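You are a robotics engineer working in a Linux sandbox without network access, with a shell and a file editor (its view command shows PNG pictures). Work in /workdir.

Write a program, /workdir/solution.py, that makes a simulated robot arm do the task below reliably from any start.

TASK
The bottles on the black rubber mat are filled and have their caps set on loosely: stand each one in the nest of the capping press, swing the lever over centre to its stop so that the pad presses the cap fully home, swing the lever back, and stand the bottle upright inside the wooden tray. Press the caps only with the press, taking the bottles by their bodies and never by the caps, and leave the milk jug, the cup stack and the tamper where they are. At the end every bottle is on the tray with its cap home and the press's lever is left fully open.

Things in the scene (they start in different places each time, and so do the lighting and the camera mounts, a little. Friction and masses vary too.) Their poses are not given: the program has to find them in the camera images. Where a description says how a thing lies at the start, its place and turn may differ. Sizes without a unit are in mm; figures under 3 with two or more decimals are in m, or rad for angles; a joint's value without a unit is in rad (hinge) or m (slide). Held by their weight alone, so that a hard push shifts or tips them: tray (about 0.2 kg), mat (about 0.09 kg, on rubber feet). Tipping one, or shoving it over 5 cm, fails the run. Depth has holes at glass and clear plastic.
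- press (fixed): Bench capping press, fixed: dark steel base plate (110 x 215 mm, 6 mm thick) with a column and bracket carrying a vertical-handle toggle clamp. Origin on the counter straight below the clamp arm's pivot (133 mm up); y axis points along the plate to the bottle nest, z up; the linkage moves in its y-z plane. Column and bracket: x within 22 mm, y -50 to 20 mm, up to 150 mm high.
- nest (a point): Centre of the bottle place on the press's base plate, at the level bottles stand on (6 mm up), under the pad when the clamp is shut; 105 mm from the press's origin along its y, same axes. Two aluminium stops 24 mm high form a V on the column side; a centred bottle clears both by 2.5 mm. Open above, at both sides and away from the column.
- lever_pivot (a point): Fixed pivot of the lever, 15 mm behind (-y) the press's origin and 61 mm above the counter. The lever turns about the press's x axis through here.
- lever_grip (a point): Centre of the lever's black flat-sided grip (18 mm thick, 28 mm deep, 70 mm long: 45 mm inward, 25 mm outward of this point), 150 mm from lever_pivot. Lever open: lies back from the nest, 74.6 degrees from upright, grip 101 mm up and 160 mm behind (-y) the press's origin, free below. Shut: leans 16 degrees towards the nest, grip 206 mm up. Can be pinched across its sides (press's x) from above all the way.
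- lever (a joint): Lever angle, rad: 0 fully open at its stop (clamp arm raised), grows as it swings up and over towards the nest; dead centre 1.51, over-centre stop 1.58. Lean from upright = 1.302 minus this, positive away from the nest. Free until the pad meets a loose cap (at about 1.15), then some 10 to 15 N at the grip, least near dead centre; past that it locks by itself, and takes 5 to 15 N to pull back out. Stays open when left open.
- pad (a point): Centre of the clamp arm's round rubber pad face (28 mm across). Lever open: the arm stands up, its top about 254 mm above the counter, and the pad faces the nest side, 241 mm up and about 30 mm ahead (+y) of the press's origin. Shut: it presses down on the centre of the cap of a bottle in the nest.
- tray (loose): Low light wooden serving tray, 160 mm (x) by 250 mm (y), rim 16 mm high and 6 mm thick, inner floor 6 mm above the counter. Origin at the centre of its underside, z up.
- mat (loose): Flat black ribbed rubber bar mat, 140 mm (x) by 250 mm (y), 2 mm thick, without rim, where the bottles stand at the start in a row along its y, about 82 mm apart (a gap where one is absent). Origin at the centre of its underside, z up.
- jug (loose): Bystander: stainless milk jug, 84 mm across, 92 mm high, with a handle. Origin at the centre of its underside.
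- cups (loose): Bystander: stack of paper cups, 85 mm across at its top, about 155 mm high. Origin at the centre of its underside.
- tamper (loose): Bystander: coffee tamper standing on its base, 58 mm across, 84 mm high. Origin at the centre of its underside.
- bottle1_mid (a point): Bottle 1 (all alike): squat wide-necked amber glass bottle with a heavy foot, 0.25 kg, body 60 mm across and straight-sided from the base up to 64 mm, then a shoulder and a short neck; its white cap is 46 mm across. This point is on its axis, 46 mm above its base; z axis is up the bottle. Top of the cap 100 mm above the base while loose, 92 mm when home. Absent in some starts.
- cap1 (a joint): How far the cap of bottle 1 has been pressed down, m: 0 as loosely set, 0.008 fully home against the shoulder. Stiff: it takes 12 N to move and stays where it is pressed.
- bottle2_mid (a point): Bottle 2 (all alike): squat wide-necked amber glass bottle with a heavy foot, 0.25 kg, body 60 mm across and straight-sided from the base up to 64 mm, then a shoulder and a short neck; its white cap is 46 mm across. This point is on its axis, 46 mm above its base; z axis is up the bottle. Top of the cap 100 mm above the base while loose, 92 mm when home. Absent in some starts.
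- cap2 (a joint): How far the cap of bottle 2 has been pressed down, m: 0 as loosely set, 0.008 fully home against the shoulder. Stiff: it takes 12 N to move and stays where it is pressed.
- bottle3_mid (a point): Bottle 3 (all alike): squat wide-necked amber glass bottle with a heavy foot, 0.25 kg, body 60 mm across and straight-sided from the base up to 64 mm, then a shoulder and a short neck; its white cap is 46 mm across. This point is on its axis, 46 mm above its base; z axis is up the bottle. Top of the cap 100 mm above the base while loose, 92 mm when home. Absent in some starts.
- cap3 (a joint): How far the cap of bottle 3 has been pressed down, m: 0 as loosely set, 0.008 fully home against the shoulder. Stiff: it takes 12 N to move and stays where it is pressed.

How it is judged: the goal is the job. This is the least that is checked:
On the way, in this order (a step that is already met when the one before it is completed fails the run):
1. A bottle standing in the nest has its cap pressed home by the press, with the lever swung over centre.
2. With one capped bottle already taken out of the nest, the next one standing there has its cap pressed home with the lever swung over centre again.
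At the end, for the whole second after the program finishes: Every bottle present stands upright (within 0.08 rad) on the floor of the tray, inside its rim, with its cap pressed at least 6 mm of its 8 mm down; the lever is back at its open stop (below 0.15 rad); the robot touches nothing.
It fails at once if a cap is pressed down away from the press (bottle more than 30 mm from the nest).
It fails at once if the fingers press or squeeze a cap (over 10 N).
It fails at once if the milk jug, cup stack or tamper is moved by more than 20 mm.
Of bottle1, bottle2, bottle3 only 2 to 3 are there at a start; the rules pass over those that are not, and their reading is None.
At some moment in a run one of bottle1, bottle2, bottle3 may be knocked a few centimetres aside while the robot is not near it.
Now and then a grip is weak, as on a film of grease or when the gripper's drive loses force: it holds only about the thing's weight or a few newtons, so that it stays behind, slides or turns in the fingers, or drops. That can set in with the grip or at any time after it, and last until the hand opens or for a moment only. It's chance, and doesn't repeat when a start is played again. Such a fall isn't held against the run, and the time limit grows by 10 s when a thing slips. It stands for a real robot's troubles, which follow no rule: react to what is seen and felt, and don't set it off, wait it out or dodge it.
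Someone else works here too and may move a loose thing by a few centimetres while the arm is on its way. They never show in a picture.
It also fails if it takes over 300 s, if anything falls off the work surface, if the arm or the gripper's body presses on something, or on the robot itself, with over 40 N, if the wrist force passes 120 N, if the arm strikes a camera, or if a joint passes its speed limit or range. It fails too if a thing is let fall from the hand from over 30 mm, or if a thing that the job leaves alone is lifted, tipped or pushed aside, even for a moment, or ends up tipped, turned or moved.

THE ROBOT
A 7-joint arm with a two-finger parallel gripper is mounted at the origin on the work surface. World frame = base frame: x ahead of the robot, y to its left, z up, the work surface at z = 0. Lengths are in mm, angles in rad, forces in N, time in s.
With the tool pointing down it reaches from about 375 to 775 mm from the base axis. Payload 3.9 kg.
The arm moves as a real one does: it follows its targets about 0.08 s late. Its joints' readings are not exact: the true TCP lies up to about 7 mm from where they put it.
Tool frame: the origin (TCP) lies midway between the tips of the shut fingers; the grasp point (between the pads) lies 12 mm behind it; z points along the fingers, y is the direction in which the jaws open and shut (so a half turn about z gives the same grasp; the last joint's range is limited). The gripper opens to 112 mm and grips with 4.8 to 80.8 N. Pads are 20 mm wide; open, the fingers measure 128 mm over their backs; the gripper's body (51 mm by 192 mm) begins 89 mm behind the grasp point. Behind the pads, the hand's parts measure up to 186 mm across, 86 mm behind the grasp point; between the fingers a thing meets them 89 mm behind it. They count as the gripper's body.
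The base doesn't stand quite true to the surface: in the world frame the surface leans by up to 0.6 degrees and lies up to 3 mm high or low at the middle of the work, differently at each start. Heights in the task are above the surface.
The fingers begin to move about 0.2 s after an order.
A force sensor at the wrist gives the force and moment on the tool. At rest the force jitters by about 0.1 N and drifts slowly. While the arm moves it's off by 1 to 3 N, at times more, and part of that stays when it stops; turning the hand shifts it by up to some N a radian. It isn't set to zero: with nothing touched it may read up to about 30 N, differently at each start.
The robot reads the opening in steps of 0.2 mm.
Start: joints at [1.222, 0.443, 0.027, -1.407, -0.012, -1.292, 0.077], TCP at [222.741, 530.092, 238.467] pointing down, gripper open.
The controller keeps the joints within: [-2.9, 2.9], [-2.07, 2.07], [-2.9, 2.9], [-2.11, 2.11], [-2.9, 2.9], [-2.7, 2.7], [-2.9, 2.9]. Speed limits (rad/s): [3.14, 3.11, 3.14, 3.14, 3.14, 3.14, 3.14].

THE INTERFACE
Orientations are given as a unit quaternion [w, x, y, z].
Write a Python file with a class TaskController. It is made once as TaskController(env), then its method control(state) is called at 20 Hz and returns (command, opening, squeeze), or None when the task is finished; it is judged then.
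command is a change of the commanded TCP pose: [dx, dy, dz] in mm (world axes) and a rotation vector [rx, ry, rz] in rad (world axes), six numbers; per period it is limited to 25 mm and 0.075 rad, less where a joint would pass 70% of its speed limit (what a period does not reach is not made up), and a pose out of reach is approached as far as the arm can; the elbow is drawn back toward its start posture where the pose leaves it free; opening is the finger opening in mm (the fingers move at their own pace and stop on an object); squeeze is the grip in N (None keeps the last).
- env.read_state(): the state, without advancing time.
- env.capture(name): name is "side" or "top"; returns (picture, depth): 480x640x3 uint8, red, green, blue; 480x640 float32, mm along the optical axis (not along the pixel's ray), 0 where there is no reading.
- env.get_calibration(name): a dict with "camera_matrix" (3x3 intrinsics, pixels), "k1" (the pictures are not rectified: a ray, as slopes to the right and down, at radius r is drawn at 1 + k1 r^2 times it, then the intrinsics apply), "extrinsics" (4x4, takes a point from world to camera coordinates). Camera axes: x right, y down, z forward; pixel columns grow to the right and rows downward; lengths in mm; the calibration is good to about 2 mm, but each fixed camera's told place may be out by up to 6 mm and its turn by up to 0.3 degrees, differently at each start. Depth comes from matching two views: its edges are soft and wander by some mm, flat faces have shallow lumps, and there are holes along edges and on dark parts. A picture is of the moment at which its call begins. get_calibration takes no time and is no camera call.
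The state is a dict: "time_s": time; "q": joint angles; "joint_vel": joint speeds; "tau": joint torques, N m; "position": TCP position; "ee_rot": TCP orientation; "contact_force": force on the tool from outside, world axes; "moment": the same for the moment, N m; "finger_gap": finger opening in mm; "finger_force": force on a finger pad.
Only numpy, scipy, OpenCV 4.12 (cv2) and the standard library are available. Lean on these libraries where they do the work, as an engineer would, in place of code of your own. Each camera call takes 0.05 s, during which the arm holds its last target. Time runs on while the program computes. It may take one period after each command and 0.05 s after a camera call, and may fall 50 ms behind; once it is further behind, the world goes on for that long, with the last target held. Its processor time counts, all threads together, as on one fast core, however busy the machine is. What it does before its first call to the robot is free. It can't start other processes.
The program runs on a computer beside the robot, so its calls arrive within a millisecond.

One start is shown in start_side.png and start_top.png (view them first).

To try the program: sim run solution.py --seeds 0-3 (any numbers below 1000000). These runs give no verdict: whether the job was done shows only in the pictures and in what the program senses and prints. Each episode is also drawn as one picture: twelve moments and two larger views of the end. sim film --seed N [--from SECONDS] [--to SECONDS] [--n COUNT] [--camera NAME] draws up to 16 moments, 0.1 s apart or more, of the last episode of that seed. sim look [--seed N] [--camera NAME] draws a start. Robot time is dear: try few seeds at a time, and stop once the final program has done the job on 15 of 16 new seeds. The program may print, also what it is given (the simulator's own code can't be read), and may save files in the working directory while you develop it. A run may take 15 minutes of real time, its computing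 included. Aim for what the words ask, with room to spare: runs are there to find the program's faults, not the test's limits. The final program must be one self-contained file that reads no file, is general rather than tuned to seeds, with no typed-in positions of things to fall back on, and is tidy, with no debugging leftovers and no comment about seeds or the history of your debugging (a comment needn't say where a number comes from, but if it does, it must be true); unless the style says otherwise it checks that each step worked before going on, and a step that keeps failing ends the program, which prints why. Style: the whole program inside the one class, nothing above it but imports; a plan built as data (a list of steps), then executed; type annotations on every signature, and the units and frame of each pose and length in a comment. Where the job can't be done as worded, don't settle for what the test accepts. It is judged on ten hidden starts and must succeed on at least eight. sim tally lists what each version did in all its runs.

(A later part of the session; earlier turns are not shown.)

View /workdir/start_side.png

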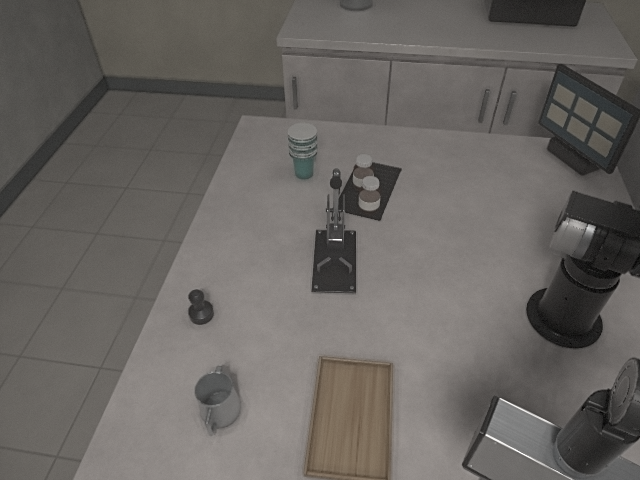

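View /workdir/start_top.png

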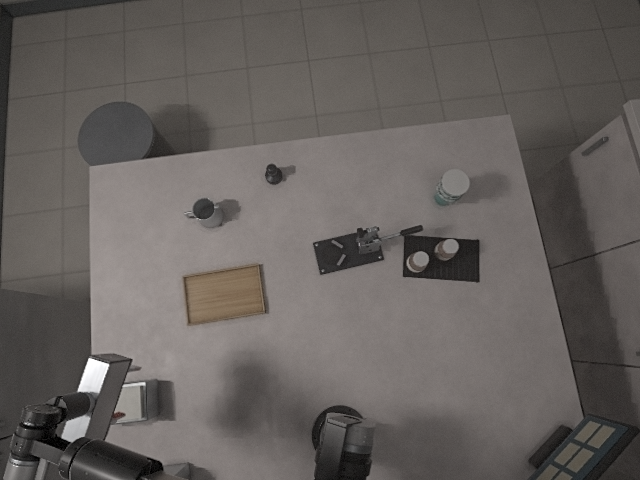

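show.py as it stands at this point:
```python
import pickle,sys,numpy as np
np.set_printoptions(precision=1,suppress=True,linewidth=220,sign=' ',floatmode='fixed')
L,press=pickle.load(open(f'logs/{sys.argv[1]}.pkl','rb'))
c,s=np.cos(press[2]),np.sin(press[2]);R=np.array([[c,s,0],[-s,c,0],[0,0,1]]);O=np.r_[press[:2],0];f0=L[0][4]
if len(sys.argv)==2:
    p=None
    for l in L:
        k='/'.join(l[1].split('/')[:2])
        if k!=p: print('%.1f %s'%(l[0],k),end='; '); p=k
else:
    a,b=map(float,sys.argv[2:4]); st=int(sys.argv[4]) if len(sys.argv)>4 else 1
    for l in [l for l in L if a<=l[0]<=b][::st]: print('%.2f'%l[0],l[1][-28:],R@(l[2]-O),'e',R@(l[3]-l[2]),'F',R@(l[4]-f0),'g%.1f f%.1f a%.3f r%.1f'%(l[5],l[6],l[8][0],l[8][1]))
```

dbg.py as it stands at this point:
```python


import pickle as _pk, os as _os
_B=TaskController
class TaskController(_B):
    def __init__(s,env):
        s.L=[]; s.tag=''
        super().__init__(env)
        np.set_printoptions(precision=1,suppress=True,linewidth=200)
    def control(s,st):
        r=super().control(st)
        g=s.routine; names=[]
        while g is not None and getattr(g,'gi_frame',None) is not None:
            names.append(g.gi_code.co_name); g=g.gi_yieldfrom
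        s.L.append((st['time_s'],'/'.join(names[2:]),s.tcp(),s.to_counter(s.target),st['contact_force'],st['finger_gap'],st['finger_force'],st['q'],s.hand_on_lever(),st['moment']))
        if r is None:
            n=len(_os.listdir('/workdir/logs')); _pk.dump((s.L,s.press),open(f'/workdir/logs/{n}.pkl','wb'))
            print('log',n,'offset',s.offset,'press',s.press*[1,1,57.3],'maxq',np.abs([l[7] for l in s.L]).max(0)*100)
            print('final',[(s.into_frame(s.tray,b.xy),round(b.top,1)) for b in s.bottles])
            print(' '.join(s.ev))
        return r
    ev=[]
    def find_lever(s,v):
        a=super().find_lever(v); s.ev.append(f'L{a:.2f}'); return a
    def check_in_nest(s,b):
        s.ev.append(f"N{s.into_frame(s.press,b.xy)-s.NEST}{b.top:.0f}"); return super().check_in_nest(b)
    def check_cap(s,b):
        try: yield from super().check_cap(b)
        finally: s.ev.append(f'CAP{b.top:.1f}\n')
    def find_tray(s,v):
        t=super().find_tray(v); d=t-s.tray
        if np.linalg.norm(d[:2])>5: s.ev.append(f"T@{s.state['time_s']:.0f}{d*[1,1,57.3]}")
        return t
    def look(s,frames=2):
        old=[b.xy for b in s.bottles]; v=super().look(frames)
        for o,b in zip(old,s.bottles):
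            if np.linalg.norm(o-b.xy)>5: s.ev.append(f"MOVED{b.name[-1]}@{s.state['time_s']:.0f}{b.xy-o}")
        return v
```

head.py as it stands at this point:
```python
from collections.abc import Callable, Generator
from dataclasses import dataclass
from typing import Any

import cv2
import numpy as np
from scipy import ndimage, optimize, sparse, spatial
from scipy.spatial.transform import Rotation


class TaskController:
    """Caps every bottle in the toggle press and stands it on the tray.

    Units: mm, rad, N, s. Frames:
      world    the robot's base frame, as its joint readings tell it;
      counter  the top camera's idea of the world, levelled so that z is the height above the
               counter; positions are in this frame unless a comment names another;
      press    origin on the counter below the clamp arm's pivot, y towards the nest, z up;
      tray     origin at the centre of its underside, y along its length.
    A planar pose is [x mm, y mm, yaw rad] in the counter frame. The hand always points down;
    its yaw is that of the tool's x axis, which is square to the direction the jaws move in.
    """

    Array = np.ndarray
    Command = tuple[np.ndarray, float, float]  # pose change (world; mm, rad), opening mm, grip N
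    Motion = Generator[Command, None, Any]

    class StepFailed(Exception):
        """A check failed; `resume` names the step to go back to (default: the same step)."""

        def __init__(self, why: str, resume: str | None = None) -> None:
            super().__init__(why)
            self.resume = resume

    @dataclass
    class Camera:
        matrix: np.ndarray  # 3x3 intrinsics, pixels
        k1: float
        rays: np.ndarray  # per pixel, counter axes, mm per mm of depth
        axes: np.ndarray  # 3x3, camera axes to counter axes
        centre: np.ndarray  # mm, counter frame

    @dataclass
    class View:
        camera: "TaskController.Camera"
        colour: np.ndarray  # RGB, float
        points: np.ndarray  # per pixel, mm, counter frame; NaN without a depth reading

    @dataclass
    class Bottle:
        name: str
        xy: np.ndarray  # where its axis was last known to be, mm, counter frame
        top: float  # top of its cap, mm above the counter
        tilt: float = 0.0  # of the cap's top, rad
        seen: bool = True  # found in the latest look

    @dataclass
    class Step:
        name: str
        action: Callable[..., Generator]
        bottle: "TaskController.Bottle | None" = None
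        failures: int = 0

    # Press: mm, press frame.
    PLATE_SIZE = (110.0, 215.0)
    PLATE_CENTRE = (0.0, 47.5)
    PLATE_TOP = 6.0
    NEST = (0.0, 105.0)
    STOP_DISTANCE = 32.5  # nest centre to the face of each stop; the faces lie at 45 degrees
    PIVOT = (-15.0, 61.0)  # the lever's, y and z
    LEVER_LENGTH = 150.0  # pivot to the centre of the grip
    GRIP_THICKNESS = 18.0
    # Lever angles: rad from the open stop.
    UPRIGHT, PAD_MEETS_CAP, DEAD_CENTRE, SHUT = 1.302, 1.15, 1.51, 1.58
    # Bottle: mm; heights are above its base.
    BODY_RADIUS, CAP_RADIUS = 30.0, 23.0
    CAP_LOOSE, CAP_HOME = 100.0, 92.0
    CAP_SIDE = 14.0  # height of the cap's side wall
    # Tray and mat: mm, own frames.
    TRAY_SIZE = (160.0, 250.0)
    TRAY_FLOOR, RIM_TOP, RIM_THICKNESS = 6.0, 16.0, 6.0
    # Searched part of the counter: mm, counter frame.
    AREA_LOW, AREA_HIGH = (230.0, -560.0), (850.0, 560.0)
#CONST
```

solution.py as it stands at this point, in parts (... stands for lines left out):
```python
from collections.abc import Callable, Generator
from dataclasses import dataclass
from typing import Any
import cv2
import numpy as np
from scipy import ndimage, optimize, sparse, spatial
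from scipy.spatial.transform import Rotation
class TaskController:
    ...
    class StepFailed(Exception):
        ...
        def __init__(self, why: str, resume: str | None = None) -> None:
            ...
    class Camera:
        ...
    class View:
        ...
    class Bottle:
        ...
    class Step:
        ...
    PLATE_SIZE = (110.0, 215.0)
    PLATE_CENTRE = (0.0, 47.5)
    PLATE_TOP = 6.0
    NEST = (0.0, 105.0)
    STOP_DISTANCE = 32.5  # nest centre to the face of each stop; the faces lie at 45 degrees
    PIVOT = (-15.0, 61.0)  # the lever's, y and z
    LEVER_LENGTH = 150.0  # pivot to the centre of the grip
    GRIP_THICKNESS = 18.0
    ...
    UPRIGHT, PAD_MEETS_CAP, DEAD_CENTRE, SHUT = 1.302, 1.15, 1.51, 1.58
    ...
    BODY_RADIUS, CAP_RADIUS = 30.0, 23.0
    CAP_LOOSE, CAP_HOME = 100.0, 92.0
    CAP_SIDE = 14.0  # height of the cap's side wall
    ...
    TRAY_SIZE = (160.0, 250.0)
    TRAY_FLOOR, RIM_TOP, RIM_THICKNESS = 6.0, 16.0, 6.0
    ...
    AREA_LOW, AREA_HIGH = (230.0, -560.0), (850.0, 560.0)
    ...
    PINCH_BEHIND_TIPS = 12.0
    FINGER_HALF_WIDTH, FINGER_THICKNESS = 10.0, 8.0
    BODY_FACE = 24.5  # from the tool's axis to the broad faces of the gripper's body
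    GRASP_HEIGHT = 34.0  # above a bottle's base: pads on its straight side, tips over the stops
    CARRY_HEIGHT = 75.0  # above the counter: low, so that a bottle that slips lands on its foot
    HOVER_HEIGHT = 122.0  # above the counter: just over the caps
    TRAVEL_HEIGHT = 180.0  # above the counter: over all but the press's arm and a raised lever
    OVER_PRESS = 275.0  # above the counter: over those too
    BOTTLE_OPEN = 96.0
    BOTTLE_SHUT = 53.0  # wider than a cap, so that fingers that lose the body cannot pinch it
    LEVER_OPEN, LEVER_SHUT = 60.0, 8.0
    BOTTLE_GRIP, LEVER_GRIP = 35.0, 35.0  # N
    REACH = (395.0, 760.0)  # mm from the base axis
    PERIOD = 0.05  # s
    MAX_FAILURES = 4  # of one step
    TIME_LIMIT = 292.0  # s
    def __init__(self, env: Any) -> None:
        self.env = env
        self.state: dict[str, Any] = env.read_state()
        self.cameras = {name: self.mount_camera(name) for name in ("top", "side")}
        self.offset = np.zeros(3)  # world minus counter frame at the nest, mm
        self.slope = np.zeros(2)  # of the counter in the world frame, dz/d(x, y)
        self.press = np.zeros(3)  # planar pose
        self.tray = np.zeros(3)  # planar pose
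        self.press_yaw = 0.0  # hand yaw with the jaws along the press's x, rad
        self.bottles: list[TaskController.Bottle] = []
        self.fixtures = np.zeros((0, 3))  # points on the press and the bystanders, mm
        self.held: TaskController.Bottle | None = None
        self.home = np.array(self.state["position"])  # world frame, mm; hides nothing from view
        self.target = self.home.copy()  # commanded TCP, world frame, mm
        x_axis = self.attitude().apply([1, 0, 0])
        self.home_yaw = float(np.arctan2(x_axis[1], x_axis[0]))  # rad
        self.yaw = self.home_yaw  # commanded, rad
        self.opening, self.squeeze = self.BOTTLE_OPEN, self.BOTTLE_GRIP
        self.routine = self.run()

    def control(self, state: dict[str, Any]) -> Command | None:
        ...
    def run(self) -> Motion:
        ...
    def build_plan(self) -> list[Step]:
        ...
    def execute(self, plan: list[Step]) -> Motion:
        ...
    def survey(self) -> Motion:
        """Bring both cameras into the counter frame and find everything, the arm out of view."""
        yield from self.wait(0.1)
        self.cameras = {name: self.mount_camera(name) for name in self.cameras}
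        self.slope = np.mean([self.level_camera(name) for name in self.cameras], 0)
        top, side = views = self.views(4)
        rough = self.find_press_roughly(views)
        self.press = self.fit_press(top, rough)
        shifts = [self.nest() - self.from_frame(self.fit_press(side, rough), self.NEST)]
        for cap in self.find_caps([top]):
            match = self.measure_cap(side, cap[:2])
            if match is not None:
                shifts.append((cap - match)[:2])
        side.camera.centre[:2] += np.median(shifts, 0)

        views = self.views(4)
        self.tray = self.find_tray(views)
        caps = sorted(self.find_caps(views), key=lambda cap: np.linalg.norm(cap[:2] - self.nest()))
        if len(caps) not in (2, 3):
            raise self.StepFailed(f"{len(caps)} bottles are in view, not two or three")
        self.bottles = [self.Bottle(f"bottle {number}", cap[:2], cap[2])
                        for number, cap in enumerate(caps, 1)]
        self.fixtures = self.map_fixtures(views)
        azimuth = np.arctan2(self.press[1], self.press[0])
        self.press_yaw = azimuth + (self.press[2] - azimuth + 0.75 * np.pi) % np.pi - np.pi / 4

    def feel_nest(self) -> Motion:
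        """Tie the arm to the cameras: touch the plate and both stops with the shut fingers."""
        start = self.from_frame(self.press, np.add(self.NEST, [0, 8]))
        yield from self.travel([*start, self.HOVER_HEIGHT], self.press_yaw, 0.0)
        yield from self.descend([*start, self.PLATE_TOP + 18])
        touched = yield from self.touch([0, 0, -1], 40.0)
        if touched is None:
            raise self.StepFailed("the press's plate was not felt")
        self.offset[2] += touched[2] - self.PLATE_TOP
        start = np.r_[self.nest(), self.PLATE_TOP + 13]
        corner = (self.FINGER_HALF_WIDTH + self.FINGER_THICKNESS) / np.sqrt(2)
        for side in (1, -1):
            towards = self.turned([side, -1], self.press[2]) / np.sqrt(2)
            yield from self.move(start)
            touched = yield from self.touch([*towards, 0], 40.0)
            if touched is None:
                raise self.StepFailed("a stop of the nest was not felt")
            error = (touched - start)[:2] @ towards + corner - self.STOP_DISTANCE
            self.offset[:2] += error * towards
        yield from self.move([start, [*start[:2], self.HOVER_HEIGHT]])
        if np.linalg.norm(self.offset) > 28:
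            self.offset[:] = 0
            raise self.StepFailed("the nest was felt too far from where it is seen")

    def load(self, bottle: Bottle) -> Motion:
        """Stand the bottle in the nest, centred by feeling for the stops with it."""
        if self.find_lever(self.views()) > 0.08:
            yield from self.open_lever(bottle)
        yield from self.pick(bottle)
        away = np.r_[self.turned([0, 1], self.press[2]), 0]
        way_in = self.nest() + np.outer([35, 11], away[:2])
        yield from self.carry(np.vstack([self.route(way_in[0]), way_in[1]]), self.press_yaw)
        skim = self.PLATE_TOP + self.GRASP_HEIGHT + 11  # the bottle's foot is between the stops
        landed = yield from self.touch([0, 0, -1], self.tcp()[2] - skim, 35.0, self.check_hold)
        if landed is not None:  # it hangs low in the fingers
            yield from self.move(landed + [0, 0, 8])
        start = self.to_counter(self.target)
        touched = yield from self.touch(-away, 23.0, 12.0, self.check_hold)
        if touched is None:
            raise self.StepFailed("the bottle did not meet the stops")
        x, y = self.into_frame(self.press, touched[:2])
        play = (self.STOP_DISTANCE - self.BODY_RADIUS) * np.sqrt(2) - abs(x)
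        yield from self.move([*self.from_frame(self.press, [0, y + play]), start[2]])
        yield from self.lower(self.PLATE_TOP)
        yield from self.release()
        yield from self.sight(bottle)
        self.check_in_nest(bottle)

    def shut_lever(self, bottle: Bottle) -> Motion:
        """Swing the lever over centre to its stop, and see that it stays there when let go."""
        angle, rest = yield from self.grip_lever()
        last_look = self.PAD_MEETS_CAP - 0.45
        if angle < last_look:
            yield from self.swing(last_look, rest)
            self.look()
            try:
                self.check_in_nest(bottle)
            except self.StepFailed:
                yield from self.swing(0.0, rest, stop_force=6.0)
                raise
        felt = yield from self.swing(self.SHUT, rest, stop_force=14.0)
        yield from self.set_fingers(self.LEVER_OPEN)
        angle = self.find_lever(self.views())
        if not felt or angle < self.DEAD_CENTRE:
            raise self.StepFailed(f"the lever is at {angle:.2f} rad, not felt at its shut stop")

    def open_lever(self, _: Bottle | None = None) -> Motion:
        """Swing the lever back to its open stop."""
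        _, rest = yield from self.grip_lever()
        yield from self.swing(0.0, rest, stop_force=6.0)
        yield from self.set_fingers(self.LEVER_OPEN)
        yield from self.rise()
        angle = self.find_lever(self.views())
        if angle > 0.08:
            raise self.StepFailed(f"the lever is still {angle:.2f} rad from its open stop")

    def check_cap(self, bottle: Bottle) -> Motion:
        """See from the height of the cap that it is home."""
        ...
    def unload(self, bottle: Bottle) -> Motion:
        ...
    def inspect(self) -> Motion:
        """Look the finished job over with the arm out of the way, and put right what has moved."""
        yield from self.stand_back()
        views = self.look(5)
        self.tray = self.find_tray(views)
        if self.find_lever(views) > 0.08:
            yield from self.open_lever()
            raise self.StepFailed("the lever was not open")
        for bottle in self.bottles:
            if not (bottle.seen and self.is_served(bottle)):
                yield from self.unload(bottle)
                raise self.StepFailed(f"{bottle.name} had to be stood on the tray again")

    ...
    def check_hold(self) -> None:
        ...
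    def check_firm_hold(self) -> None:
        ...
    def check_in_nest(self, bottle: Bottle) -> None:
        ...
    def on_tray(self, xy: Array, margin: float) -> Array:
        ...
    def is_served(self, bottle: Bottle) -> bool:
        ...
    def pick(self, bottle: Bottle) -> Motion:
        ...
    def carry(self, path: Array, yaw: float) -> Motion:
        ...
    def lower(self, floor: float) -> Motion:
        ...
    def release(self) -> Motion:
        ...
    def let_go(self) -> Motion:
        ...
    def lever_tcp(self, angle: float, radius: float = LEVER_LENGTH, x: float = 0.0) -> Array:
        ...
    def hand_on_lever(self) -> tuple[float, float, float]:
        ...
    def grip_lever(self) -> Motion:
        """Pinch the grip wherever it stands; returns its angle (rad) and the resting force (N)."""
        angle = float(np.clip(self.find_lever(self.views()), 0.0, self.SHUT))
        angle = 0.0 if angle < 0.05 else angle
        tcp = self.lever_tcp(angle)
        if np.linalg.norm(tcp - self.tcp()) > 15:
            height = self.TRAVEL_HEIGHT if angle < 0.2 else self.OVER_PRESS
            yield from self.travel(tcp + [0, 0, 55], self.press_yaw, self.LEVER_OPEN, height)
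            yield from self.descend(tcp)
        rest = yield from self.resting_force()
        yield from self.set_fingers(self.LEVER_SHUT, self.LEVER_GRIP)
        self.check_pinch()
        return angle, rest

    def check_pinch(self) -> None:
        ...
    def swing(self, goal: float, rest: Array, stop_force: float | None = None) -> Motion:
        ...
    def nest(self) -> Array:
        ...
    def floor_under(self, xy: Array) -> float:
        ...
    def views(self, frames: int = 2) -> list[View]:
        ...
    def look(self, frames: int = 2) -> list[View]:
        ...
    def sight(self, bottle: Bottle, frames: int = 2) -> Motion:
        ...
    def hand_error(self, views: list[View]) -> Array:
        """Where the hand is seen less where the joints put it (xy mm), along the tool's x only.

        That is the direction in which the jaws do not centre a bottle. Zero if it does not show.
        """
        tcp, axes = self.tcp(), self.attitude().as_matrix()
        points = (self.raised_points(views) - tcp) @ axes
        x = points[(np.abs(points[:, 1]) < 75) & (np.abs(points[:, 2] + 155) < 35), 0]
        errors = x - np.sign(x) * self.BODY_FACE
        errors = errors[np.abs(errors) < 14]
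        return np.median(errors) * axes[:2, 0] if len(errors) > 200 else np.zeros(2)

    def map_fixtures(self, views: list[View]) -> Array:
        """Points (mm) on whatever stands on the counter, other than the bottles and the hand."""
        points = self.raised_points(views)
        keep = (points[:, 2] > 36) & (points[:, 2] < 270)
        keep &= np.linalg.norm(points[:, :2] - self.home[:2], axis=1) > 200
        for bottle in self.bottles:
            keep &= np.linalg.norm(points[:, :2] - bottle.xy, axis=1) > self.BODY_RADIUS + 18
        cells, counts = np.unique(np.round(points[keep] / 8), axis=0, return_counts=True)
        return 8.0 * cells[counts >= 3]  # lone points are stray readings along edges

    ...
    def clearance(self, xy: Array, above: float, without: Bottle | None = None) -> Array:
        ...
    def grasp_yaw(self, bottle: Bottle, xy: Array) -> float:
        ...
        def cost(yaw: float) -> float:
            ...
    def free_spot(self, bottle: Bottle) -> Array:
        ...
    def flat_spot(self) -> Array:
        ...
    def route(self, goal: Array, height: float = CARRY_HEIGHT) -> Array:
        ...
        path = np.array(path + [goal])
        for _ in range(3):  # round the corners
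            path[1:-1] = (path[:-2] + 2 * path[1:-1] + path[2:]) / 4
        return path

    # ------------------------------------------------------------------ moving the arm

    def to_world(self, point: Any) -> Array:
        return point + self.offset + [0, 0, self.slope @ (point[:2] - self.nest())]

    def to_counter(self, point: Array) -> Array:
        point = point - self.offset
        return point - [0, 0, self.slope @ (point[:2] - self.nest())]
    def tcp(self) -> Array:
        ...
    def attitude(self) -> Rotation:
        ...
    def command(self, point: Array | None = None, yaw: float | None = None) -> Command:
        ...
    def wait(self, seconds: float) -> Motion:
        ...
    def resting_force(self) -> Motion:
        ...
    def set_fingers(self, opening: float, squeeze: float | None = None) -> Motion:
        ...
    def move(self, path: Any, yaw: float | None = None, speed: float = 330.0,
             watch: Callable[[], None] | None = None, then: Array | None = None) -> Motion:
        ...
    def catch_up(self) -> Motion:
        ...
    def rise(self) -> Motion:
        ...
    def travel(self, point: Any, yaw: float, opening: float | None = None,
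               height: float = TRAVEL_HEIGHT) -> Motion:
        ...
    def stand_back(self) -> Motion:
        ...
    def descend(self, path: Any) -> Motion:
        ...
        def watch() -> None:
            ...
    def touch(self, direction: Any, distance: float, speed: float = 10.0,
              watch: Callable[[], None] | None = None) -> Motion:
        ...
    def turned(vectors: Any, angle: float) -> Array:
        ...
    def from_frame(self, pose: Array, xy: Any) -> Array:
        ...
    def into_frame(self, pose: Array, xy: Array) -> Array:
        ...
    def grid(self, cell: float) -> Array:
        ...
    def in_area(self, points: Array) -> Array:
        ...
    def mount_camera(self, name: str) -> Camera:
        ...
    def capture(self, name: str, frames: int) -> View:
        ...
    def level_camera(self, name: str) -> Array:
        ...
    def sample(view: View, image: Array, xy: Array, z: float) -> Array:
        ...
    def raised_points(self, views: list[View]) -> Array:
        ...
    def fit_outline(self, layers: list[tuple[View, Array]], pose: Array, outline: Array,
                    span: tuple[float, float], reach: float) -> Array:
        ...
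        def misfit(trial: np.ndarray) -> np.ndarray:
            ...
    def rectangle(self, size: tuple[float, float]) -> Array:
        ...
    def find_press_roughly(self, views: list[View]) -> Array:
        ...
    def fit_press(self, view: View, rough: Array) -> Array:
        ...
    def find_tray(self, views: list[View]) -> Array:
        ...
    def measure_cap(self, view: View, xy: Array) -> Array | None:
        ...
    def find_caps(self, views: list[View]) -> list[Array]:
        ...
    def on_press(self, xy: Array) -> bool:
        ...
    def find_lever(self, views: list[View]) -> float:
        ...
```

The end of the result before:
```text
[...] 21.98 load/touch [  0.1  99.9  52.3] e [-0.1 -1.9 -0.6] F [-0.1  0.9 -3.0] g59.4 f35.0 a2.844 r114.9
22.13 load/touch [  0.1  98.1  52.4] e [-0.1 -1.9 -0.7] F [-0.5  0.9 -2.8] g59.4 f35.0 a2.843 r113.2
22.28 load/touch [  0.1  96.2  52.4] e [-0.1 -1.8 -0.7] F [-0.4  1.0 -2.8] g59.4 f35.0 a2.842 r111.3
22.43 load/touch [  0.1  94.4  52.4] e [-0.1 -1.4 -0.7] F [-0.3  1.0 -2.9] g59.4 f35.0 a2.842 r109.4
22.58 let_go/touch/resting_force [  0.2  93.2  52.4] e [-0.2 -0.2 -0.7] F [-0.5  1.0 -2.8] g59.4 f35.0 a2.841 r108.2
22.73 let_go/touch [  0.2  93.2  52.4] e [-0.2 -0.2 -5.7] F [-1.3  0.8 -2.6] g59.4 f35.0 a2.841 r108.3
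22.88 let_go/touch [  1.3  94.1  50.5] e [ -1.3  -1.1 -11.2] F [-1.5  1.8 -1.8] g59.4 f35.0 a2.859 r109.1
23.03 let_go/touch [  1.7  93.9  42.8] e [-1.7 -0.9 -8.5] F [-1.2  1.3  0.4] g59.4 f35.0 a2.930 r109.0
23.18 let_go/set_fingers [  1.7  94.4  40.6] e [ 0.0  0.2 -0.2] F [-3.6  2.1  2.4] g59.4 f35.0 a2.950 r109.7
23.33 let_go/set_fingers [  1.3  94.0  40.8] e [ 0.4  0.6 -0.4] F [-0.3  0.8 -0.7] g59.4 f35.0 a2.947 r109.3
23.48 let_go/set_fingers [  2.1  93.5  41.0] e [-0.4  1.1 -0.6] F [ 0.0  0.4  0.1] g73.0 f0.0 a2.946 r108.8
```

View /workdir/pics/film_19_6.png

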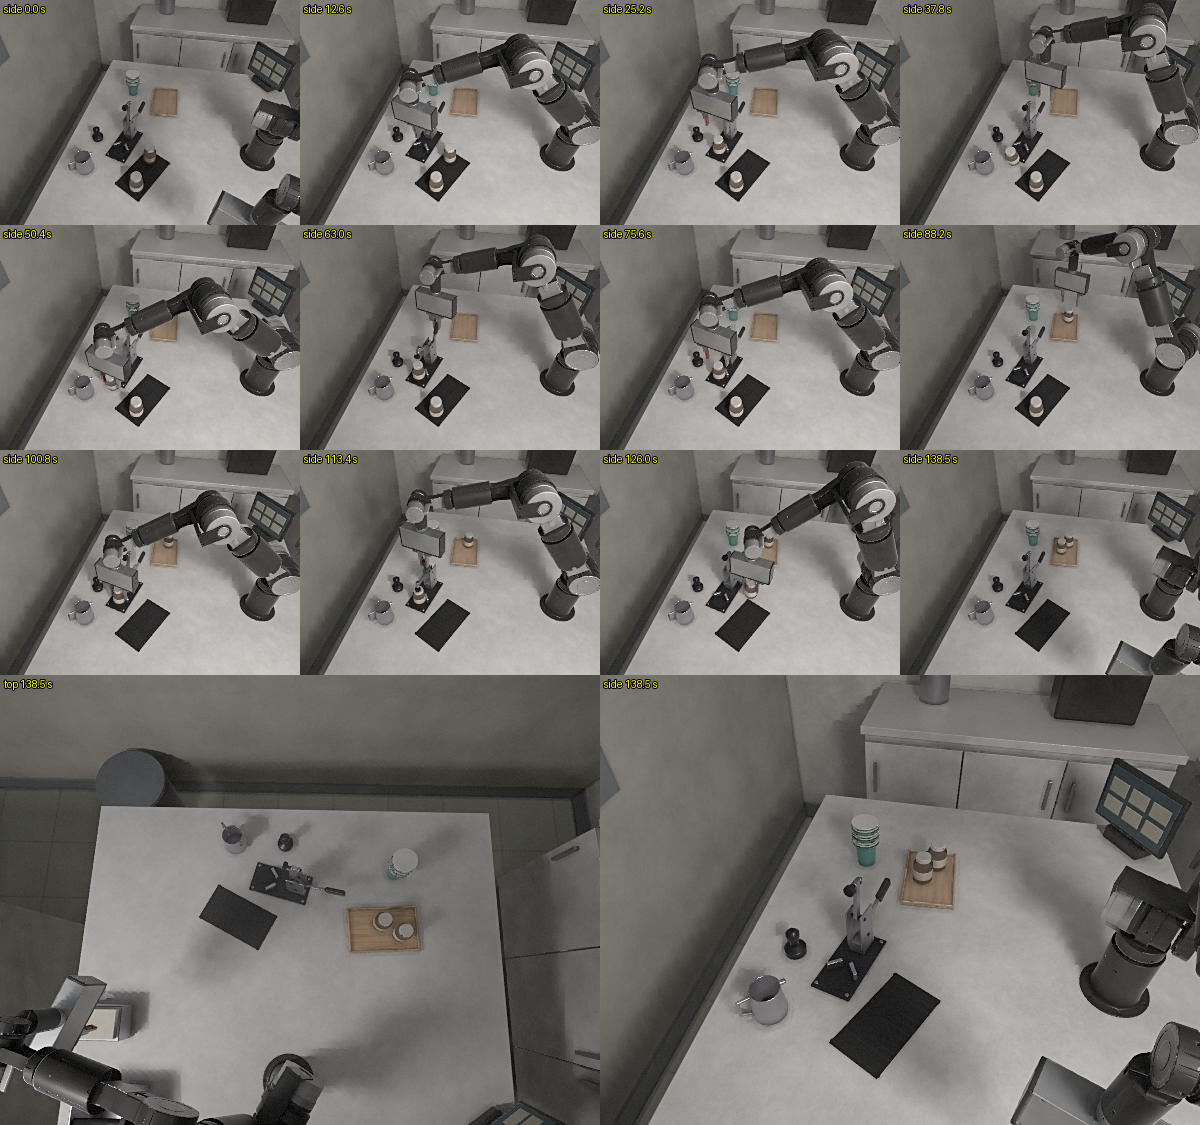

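```bash
cd /workdir; cat > ed.py <<'E'
class Ed:
    def __init__(s,f): s.f=f; s.s=open(f).read()
    def rep(s,a,b,new):
        i=s.s.index(a); j=s.s.index(b,i); s.s=s.s[:i]+new+s.s[j:]; s.save()
    def sub(s,a,b):
        assert s.s.count(a)==1,(s.s.count(a),a); s.s=s.s.replace(a,b); s.save()
    def save(s): open(s.f,'w').write(s.s)
E
python3 - <<'E'
from ed import Ed
c=Ed('const.py'); v=Ed('vision.py'); d=Ed('dbg.py')
c.rep("    def to_world","    def tcp(",'''    def to_world(self, point: Array) -> Array:
        nest = np.r_[self.nest(), 0]
        return self.lean @ (point - nest) + nest + self.offset

    def to_counter(self, point: Array) -> Array:
        nest = np.r_[self.nest(), 0]
        return (point - nest - self.offset) @ self.lean + nest

''')
c.sub("        self.slope = np.zeros(2)  # of the counter in the world frame, dz/d(x, y)\n","        self.lean = np.eye(3)  # counter axes to world axes\n        self.hand_bias = np.zeros(2)  # what `hand_error` reads where it should read nothing, mm\n")
c.sub("        self.slope = np.mean([self.level_camera(name) for name in self.cameras], 0)\n","""        slope = np.mean([self.level_camera(name) for name in self.cameras], 0)
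        self.lean = Rotation.from_rotvec([slope[1], -slope[0], 0]).as_matrix()
""")
c.sub('''            raise self.StepFailed("the nest was felt too far from where it is seen")
''','''            raise self.StepFailed("the nest was felt too far from where it is seen")
        self.hand_bias += self.hand_error(self.views())
''')
c.rep("        tcp, axes = self.tcp(), self.attitude()","    def map_fixtures",'''        axes = self.lean.T @ self.attitude().as_matrix()
        points = (self.raised_points(views) - self.tcp() - [*self.hand_bias, 0]) @ axes
        x = points[(np.abs(points[:, 1]) < 75) & (np.abs(points[:, 2] + 155) < 35), 0]
        errors = x - np.sign(x) * self.BODY_FACE
        errors = errors[np.abs(errors) < 14]
        return np.median(errors) * axes[:2, 0] if len(errors) > 200 else np.zeros(2)

    def sight_lever(self) -> Motion:
        """Find the lever's angle (rad), moving the arm out of the way if it does not show."""
        angle = self.find_lever(self.views())
        if angle is None:
            yield from self.rise()
            yield from self.stand_back()
            angle = self.find_lever(self.views())
        if angle is None:
            raise self.StepFailed("the lever's grip is not in view")
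        return angle

''')
c.sub("        if self.find_lever(self.views()) > 0.08:\n            yield from self.open_lever(bottle)","        if (yield from self.sight_lever()) > self.FULLY_OPEN:\n            yield from self.open_lever()")
c.sub("        angle = self.find_lever(self.views())\n        if not felt","        angle = yield from self.sight_lever()\n        if not felt")
c.rep("        _, rest = yield from self.grip_lever()","    def check_cap",'''        _, rest = yield from self.grip_lever()
        yield from self.swing(0.0, rest, stop_force=6.0)
        yield from self.set_fingers(self.LEVER_OPEN)
        yield from self.rise()
        yield from self.travel([*self.nest(), self.TRAVEL_HEIGHT], self.press_yaw, self.BOTTLE_OPEN)
        angle = yield from self.sight_lever()
        if angle > self.FULLY_OPEN:
            raise self.StepFailed(f"the lever is still {angle:.2f} rad from its open stop")

''')
c.sub("        if self.find_lever(views) > 0.08:","        if (yield from self.sight_lever()) > self.FULLY_OPEN:")
c.sub("        views = self.look(5)\n        self.tray = self.find_tray(views)","        self.tray = self.find_tray(self.look(5))")
c.sub("angle = float(np.clip(self.find_lever(self.views()), 0.0, self.SHUT))\n        angle = 0.0 if angle < 0.05 else angle","angle = min((yield from self.sight_lever()), self.SHUT)\n        angle = 0.0 if angle < self.FULLY_OPEN else angle")
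h=Ed('head.py'); h.sub("1.302, 1.15, 1.51, 1.58\n","1.302, 1.15, 1.51, 1.58\n    FULLY_OPEN = 0.06  # the most that a lever at its open stop is seen to be off it\n")
v.s=v.s[:v.s.index("    def find_lever")]+'''    def find_lever(self, views: list[View]) -> float | None:
        """Lever angle (rad) from the rearmost thing on the grip's arc; None if the grip is hidden."""
        points = self.raised_points(views)
        x, y = self.into_frame(self.press, points[:, :2]).T
        y, z = y[np.abs(x) < 13], points[np.abs(x) < 13, 2]
        back, up = self.PIVOT[0] - y, z - self.PIVOT[1]
        radius, angles = np.hypot(back, up), self.UPRIGHT - np.arctan2(back, up)
        angles = angles[(radius > 115) & (radius < 170) & (angles > -0.2)]
        trials = np.arange(-0.05, self.SHUT + 0.1, 0.01)
        supported = (np.abs(angles - trials[:, None]) < 0.1).sum(1) >= 40
        if not supported.any():
            return None
        grip = angles[np.abs(angles - trials[supported.argmax()] - 0.1) < 0.25]
        # Only the faces turned to the cameras show; the leading one is 14 mm off the centre line.
        angle = float(np.percentile(grip, 85) - 14 / self.LEVER_LENGTH)
        # The raised clamp arm crosses the arc too; with the lever that far over, it must be down.
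        arm_is_down = np.sum((y > 50) & (y < 120) & (z > 118) & (z < 180)) >= 40
        return angle if angle < self.PAD_MEETS_CAP or arm_is_down else None
'''; v.save()
d.sub("f'L{a:.2f}'","'Lnone' if a is None else f'L{a:.2f}'")
d.sub('''    def check_in_nest(s,b):''','''    def release(s):
        s.ev.append(f'rel{s.into_frame(s.press,s.tcp()[:2])-s.NEST}z{s.tcp()[2]:.0f}'); yield from super().release()
    def check_in_nest(s,b):''')
E
python3 show.py 5 31.5 35.4 3;python3 show.py 5 21.5 23.2 3; python3 - <<'E'
import pickle,numpy as np
for n in (4,5,6):
    L,_=pickle.load(open(f'/workdir/logs/{n}.pkl','rb'))
    print(max((np.linalg.norm(l[4]-L[0][4]),l[0],l[1]) for l in L), max((abs(l[7][3]),l[0],l[1],l[2].round().tolist()) for l in L))
E
```

```text
31.63 shut_lever/swing [ -0.1 -98.5 173.0] e [-0.0  1.8  0.9] F [ -4.6   3.1 -14.2] g18.0 f35.0 a0.709 r149.5
31.78 shut_lever/swing [ -0.1 -94.7 175.5] e [-0.1  5.8  2.6] F [ -6.5   1.9 -13.2] g18.0 f35.0 a0.740 r149.5
31.93 shut_lever/swing [ -0.2 -86.7 180.0] e [-0.1 11.9  4.9] F [-1.1 -0.5 -8.7] g18.0 f35.0 a0.801 r149.3
32.08 shut_lever/swing [ -0.3 -71.2 187.2] e [  0.1  13.1   3.8] F [-3.4 -0.8 -8.9] g18.0 f35.0 a0.916 r149.2
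32.23 shut_lever/swing [ -0.5 -53.2 193.0] e [  0.2  12.4   2.0] F [-2.7 -0.5 -8.3] g18.0 f35.0 a1.043 r148.9
32.38 shut_lever/swing [ -0.6 -37.6 196.0] e [ 0.3  4.6 -0.2] F [ -3.9  -1.3 -10.2] g18.0 f35.0 a1.149 r148.7
32.53 shut_lever/swing [ -0.6 -31.8 196.6] e [ 0.3  6.5 -0.2] F [-4.1 -5.6 -8.0] g18.0 f35.0 a1.189 r148.6
32.68 shut_lever/swing [ -0.6 -25.6 197.0] e [ 0.4  8.1 -0.5] F [-4.4 -7.6 -9.3] g18.0 f35.0 a1.230 r148.4
32.83 shut_lever/swing [ -0.7 -18.5 197.3] e [ 0.4  8.7 -1.0] F [-4.1 -7.6 -9.3] g18.0 f35.0 a1.279 r148.3
32.98 shut_lever/swing [ -0.7 -10.9 197.2] e [ 0.4  8.8 -1.7] F [ -5.2  -6.9 -10.4] g18.0 f35.0 a1.330 r148.2
33.13 shut_lever/swing [ -0.8  -3.0 196.8] e [ 0.5  8.4 -3.2] F [ -2.7  -8.8 -26.5] g18.0 f35.0 a1.383 r148.3
33.28 shut_lever/swing [ -0.8   4.6 196.1] e [ 0.5  8.1 -5.3] F [ -2.0  -8.3 -26.8] g18.0 f35.0 a1.434 r148.4
33.43 shut_lever/swing [ -0.8  11.8 195.1] e [ 0.5  7.2 -6.8] F [ -4.1  -8.8 -23.8] g18.0 f35.0 a1.484 r148.5
33.58 shut_lever/swing [ -0.8  17.8 193.9] e [ 0.5  4.0 -7.6] F [ -3.9  -8.2 -23.4] g18.0 f35.0 a1.525 r148.6
33.73 shut_lever/swing [ -0.8  20.6 193.2] e [ 0.5  3.0 -8.4] F [ -5.7  -6.7 -15.7] g18.0 f35.0 a1.544 r148.6
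33.88 shut_lever/swing [ -0.8  22.8 192.7] e [ 0.4  2.6 -9.0] F [ -7.2  -5.8 -12.5] g18.0 f35.0 a1.560 r148.6
34.03 shut_lever/swing [ -0.8  25.1 192.0] e [ 0.3  2.2 -9.3] F [-7.5 -5.1 -9.5] g17.8 f35.0 a1.576 r148.6
34.18 shut_lever/swing [ -0.8  26.1 191.7] e [ 0.1  3.2 -9.9] F [ -7.5 -11.3  -5.5] g17.8 f35.0 a1.582 r148.5
34.33 shut_lever/swing [ -0.8  26.2 191.7] e [ 0.0  0.0  0.0] F [ -8.4 -16.6  -0.9] g17.8 f35.0 a1.583 r148.5
34.48 shut_lever/set_fingers [ -0.9  26.1 192.0] e [ 0.1  0.1 -0.3] F [  3.5 -14.0 -46.6] g18.0 f35.0 a1.582 r148.8
34.63 shut_lever/set_fingers [ -0.0  27.5 193.9] e [-0.8 -1.3 -2.2] F [ 0.3  1.5 -1.3] g20.6 f0.0 a1.587 r151.0
34.78 shut_lever/set_fingers [   1.6   28.5  195.6] e [-2.4 -2.4 -3.9] F [ 0.1 -0.7  0.1] g37.7 f0.0 a1.591 r153.0
34.93 shut_lever/set_fingers [   1.2   29.1  195.5] e [-2.0 -2.9 -3.8] F [ 0.0 -0.2 -0.1] g55.9 f0.0 a1.594 r153.0
35.08 shut_lever/set_fingers [   1.1   29.4  195.5] e [-1.9 -3.2 -3.8] F [-0.0 -0.2 -0.3] g59.9 f0.0 a1.596 r153.1
21.53 load/touch [ -0.3 109.4  51.2] e [ 0.3 -1.2  1.1] F [ 0.1 -0.1 -2.9] g59.4 f35.0 a2.855 r124.4
21.68 load/touch [ -0.4 107.5  50.8] e [ 0.4 -1.1  1.5] F [ 0.1 -0.5 -2.5] g59.4 f35.0 a2.858 r122.5
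21.83 load/touch [ -0.6 106.3  50.6] e [ 0.6 -1.7  1.7] F [ 0.8  0.0 -3.1] g59.4 f35.0 a2.860 r121.3
21.98 load/touch [ -0.1 104.5  51.9] e [ 0.1 -1.7  0.4] F [ 0.3 -0.4 -3.1] g59.4 f35.0 a2.849 r119.6
22.13 load/touch [   0.2  102.7   52.6] e [-0.2 -1.7 -0.4] F [ 0.1  0.1 -3.2] g59.4 f35.0 a2.842 r117.8
22.28 load/touch [   0.2  100.9   52.8] e [-0.2 -1.7 -0.6] F [ 0.3  0.3 -2.9] g59.4 f35.0 a2.840 r116.0
22.43 load/touch [  0.2  99.1  52.9] e [-0.2 -1.7 -0.6] F [ 0.1  0.2 -2.6] g59.4 f35.0 a2.839 r114.2
22.58 load/touch [  0.2  97.3  52.9] e [-0.2 -1.7 -0.6] F [ 0.0 -0.4 -2.9] g59.4 f35.0 a2.838 r112.4
22.73 load/touch [-0.2 96.2 52.8] e [ 0.0  0.0  0.0] F [-1.6  4.7 -2.3] g59.4 f35.0 a2.839 r111.3
22.88 load/move [-0.1 96.3 52.9] e [ 0.1  3.3 -0.7] F [-2.0  4.1 -3.5] g59.4 f35.0 a2.837 r111.3
23.03 load/move [-0.2 96.5 53.0] e [ 0.2  3.1 -0.7] F [-1.3  1.7 -3.3] g59.4 f35.0 a2.837 r111.6
23.18 ad/lower/touch/resting_force [-0.2 97.0 53.0] e [ 0.2  2.6 -0.7] F [ 0.1 -0.2 -3.1] g59.4 f35.0 a2.837 r112.1
(np.float64(27.33443748190832), 24.625, 'load/lower/touch') (np.float64(1.7640795327146743), 19.825, 'load/carry/move', [511.0, 55.0, 76.0])
(np.float64(52.22899997712394), 99.3583, 'unload/release/set_fingers') (np.float64(2.080326554451794), 100.1083, 'unload/release/move', [344.0, -211.0, 39.0])
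(np.float64(31.469118986980877), 111.3917, 'shut_lever/set_fingers') (np.float64(1.8191843088715238), 135.2833, 'inspect/stand_back/travel/move', [365.0, 223.0, 242.0])
```

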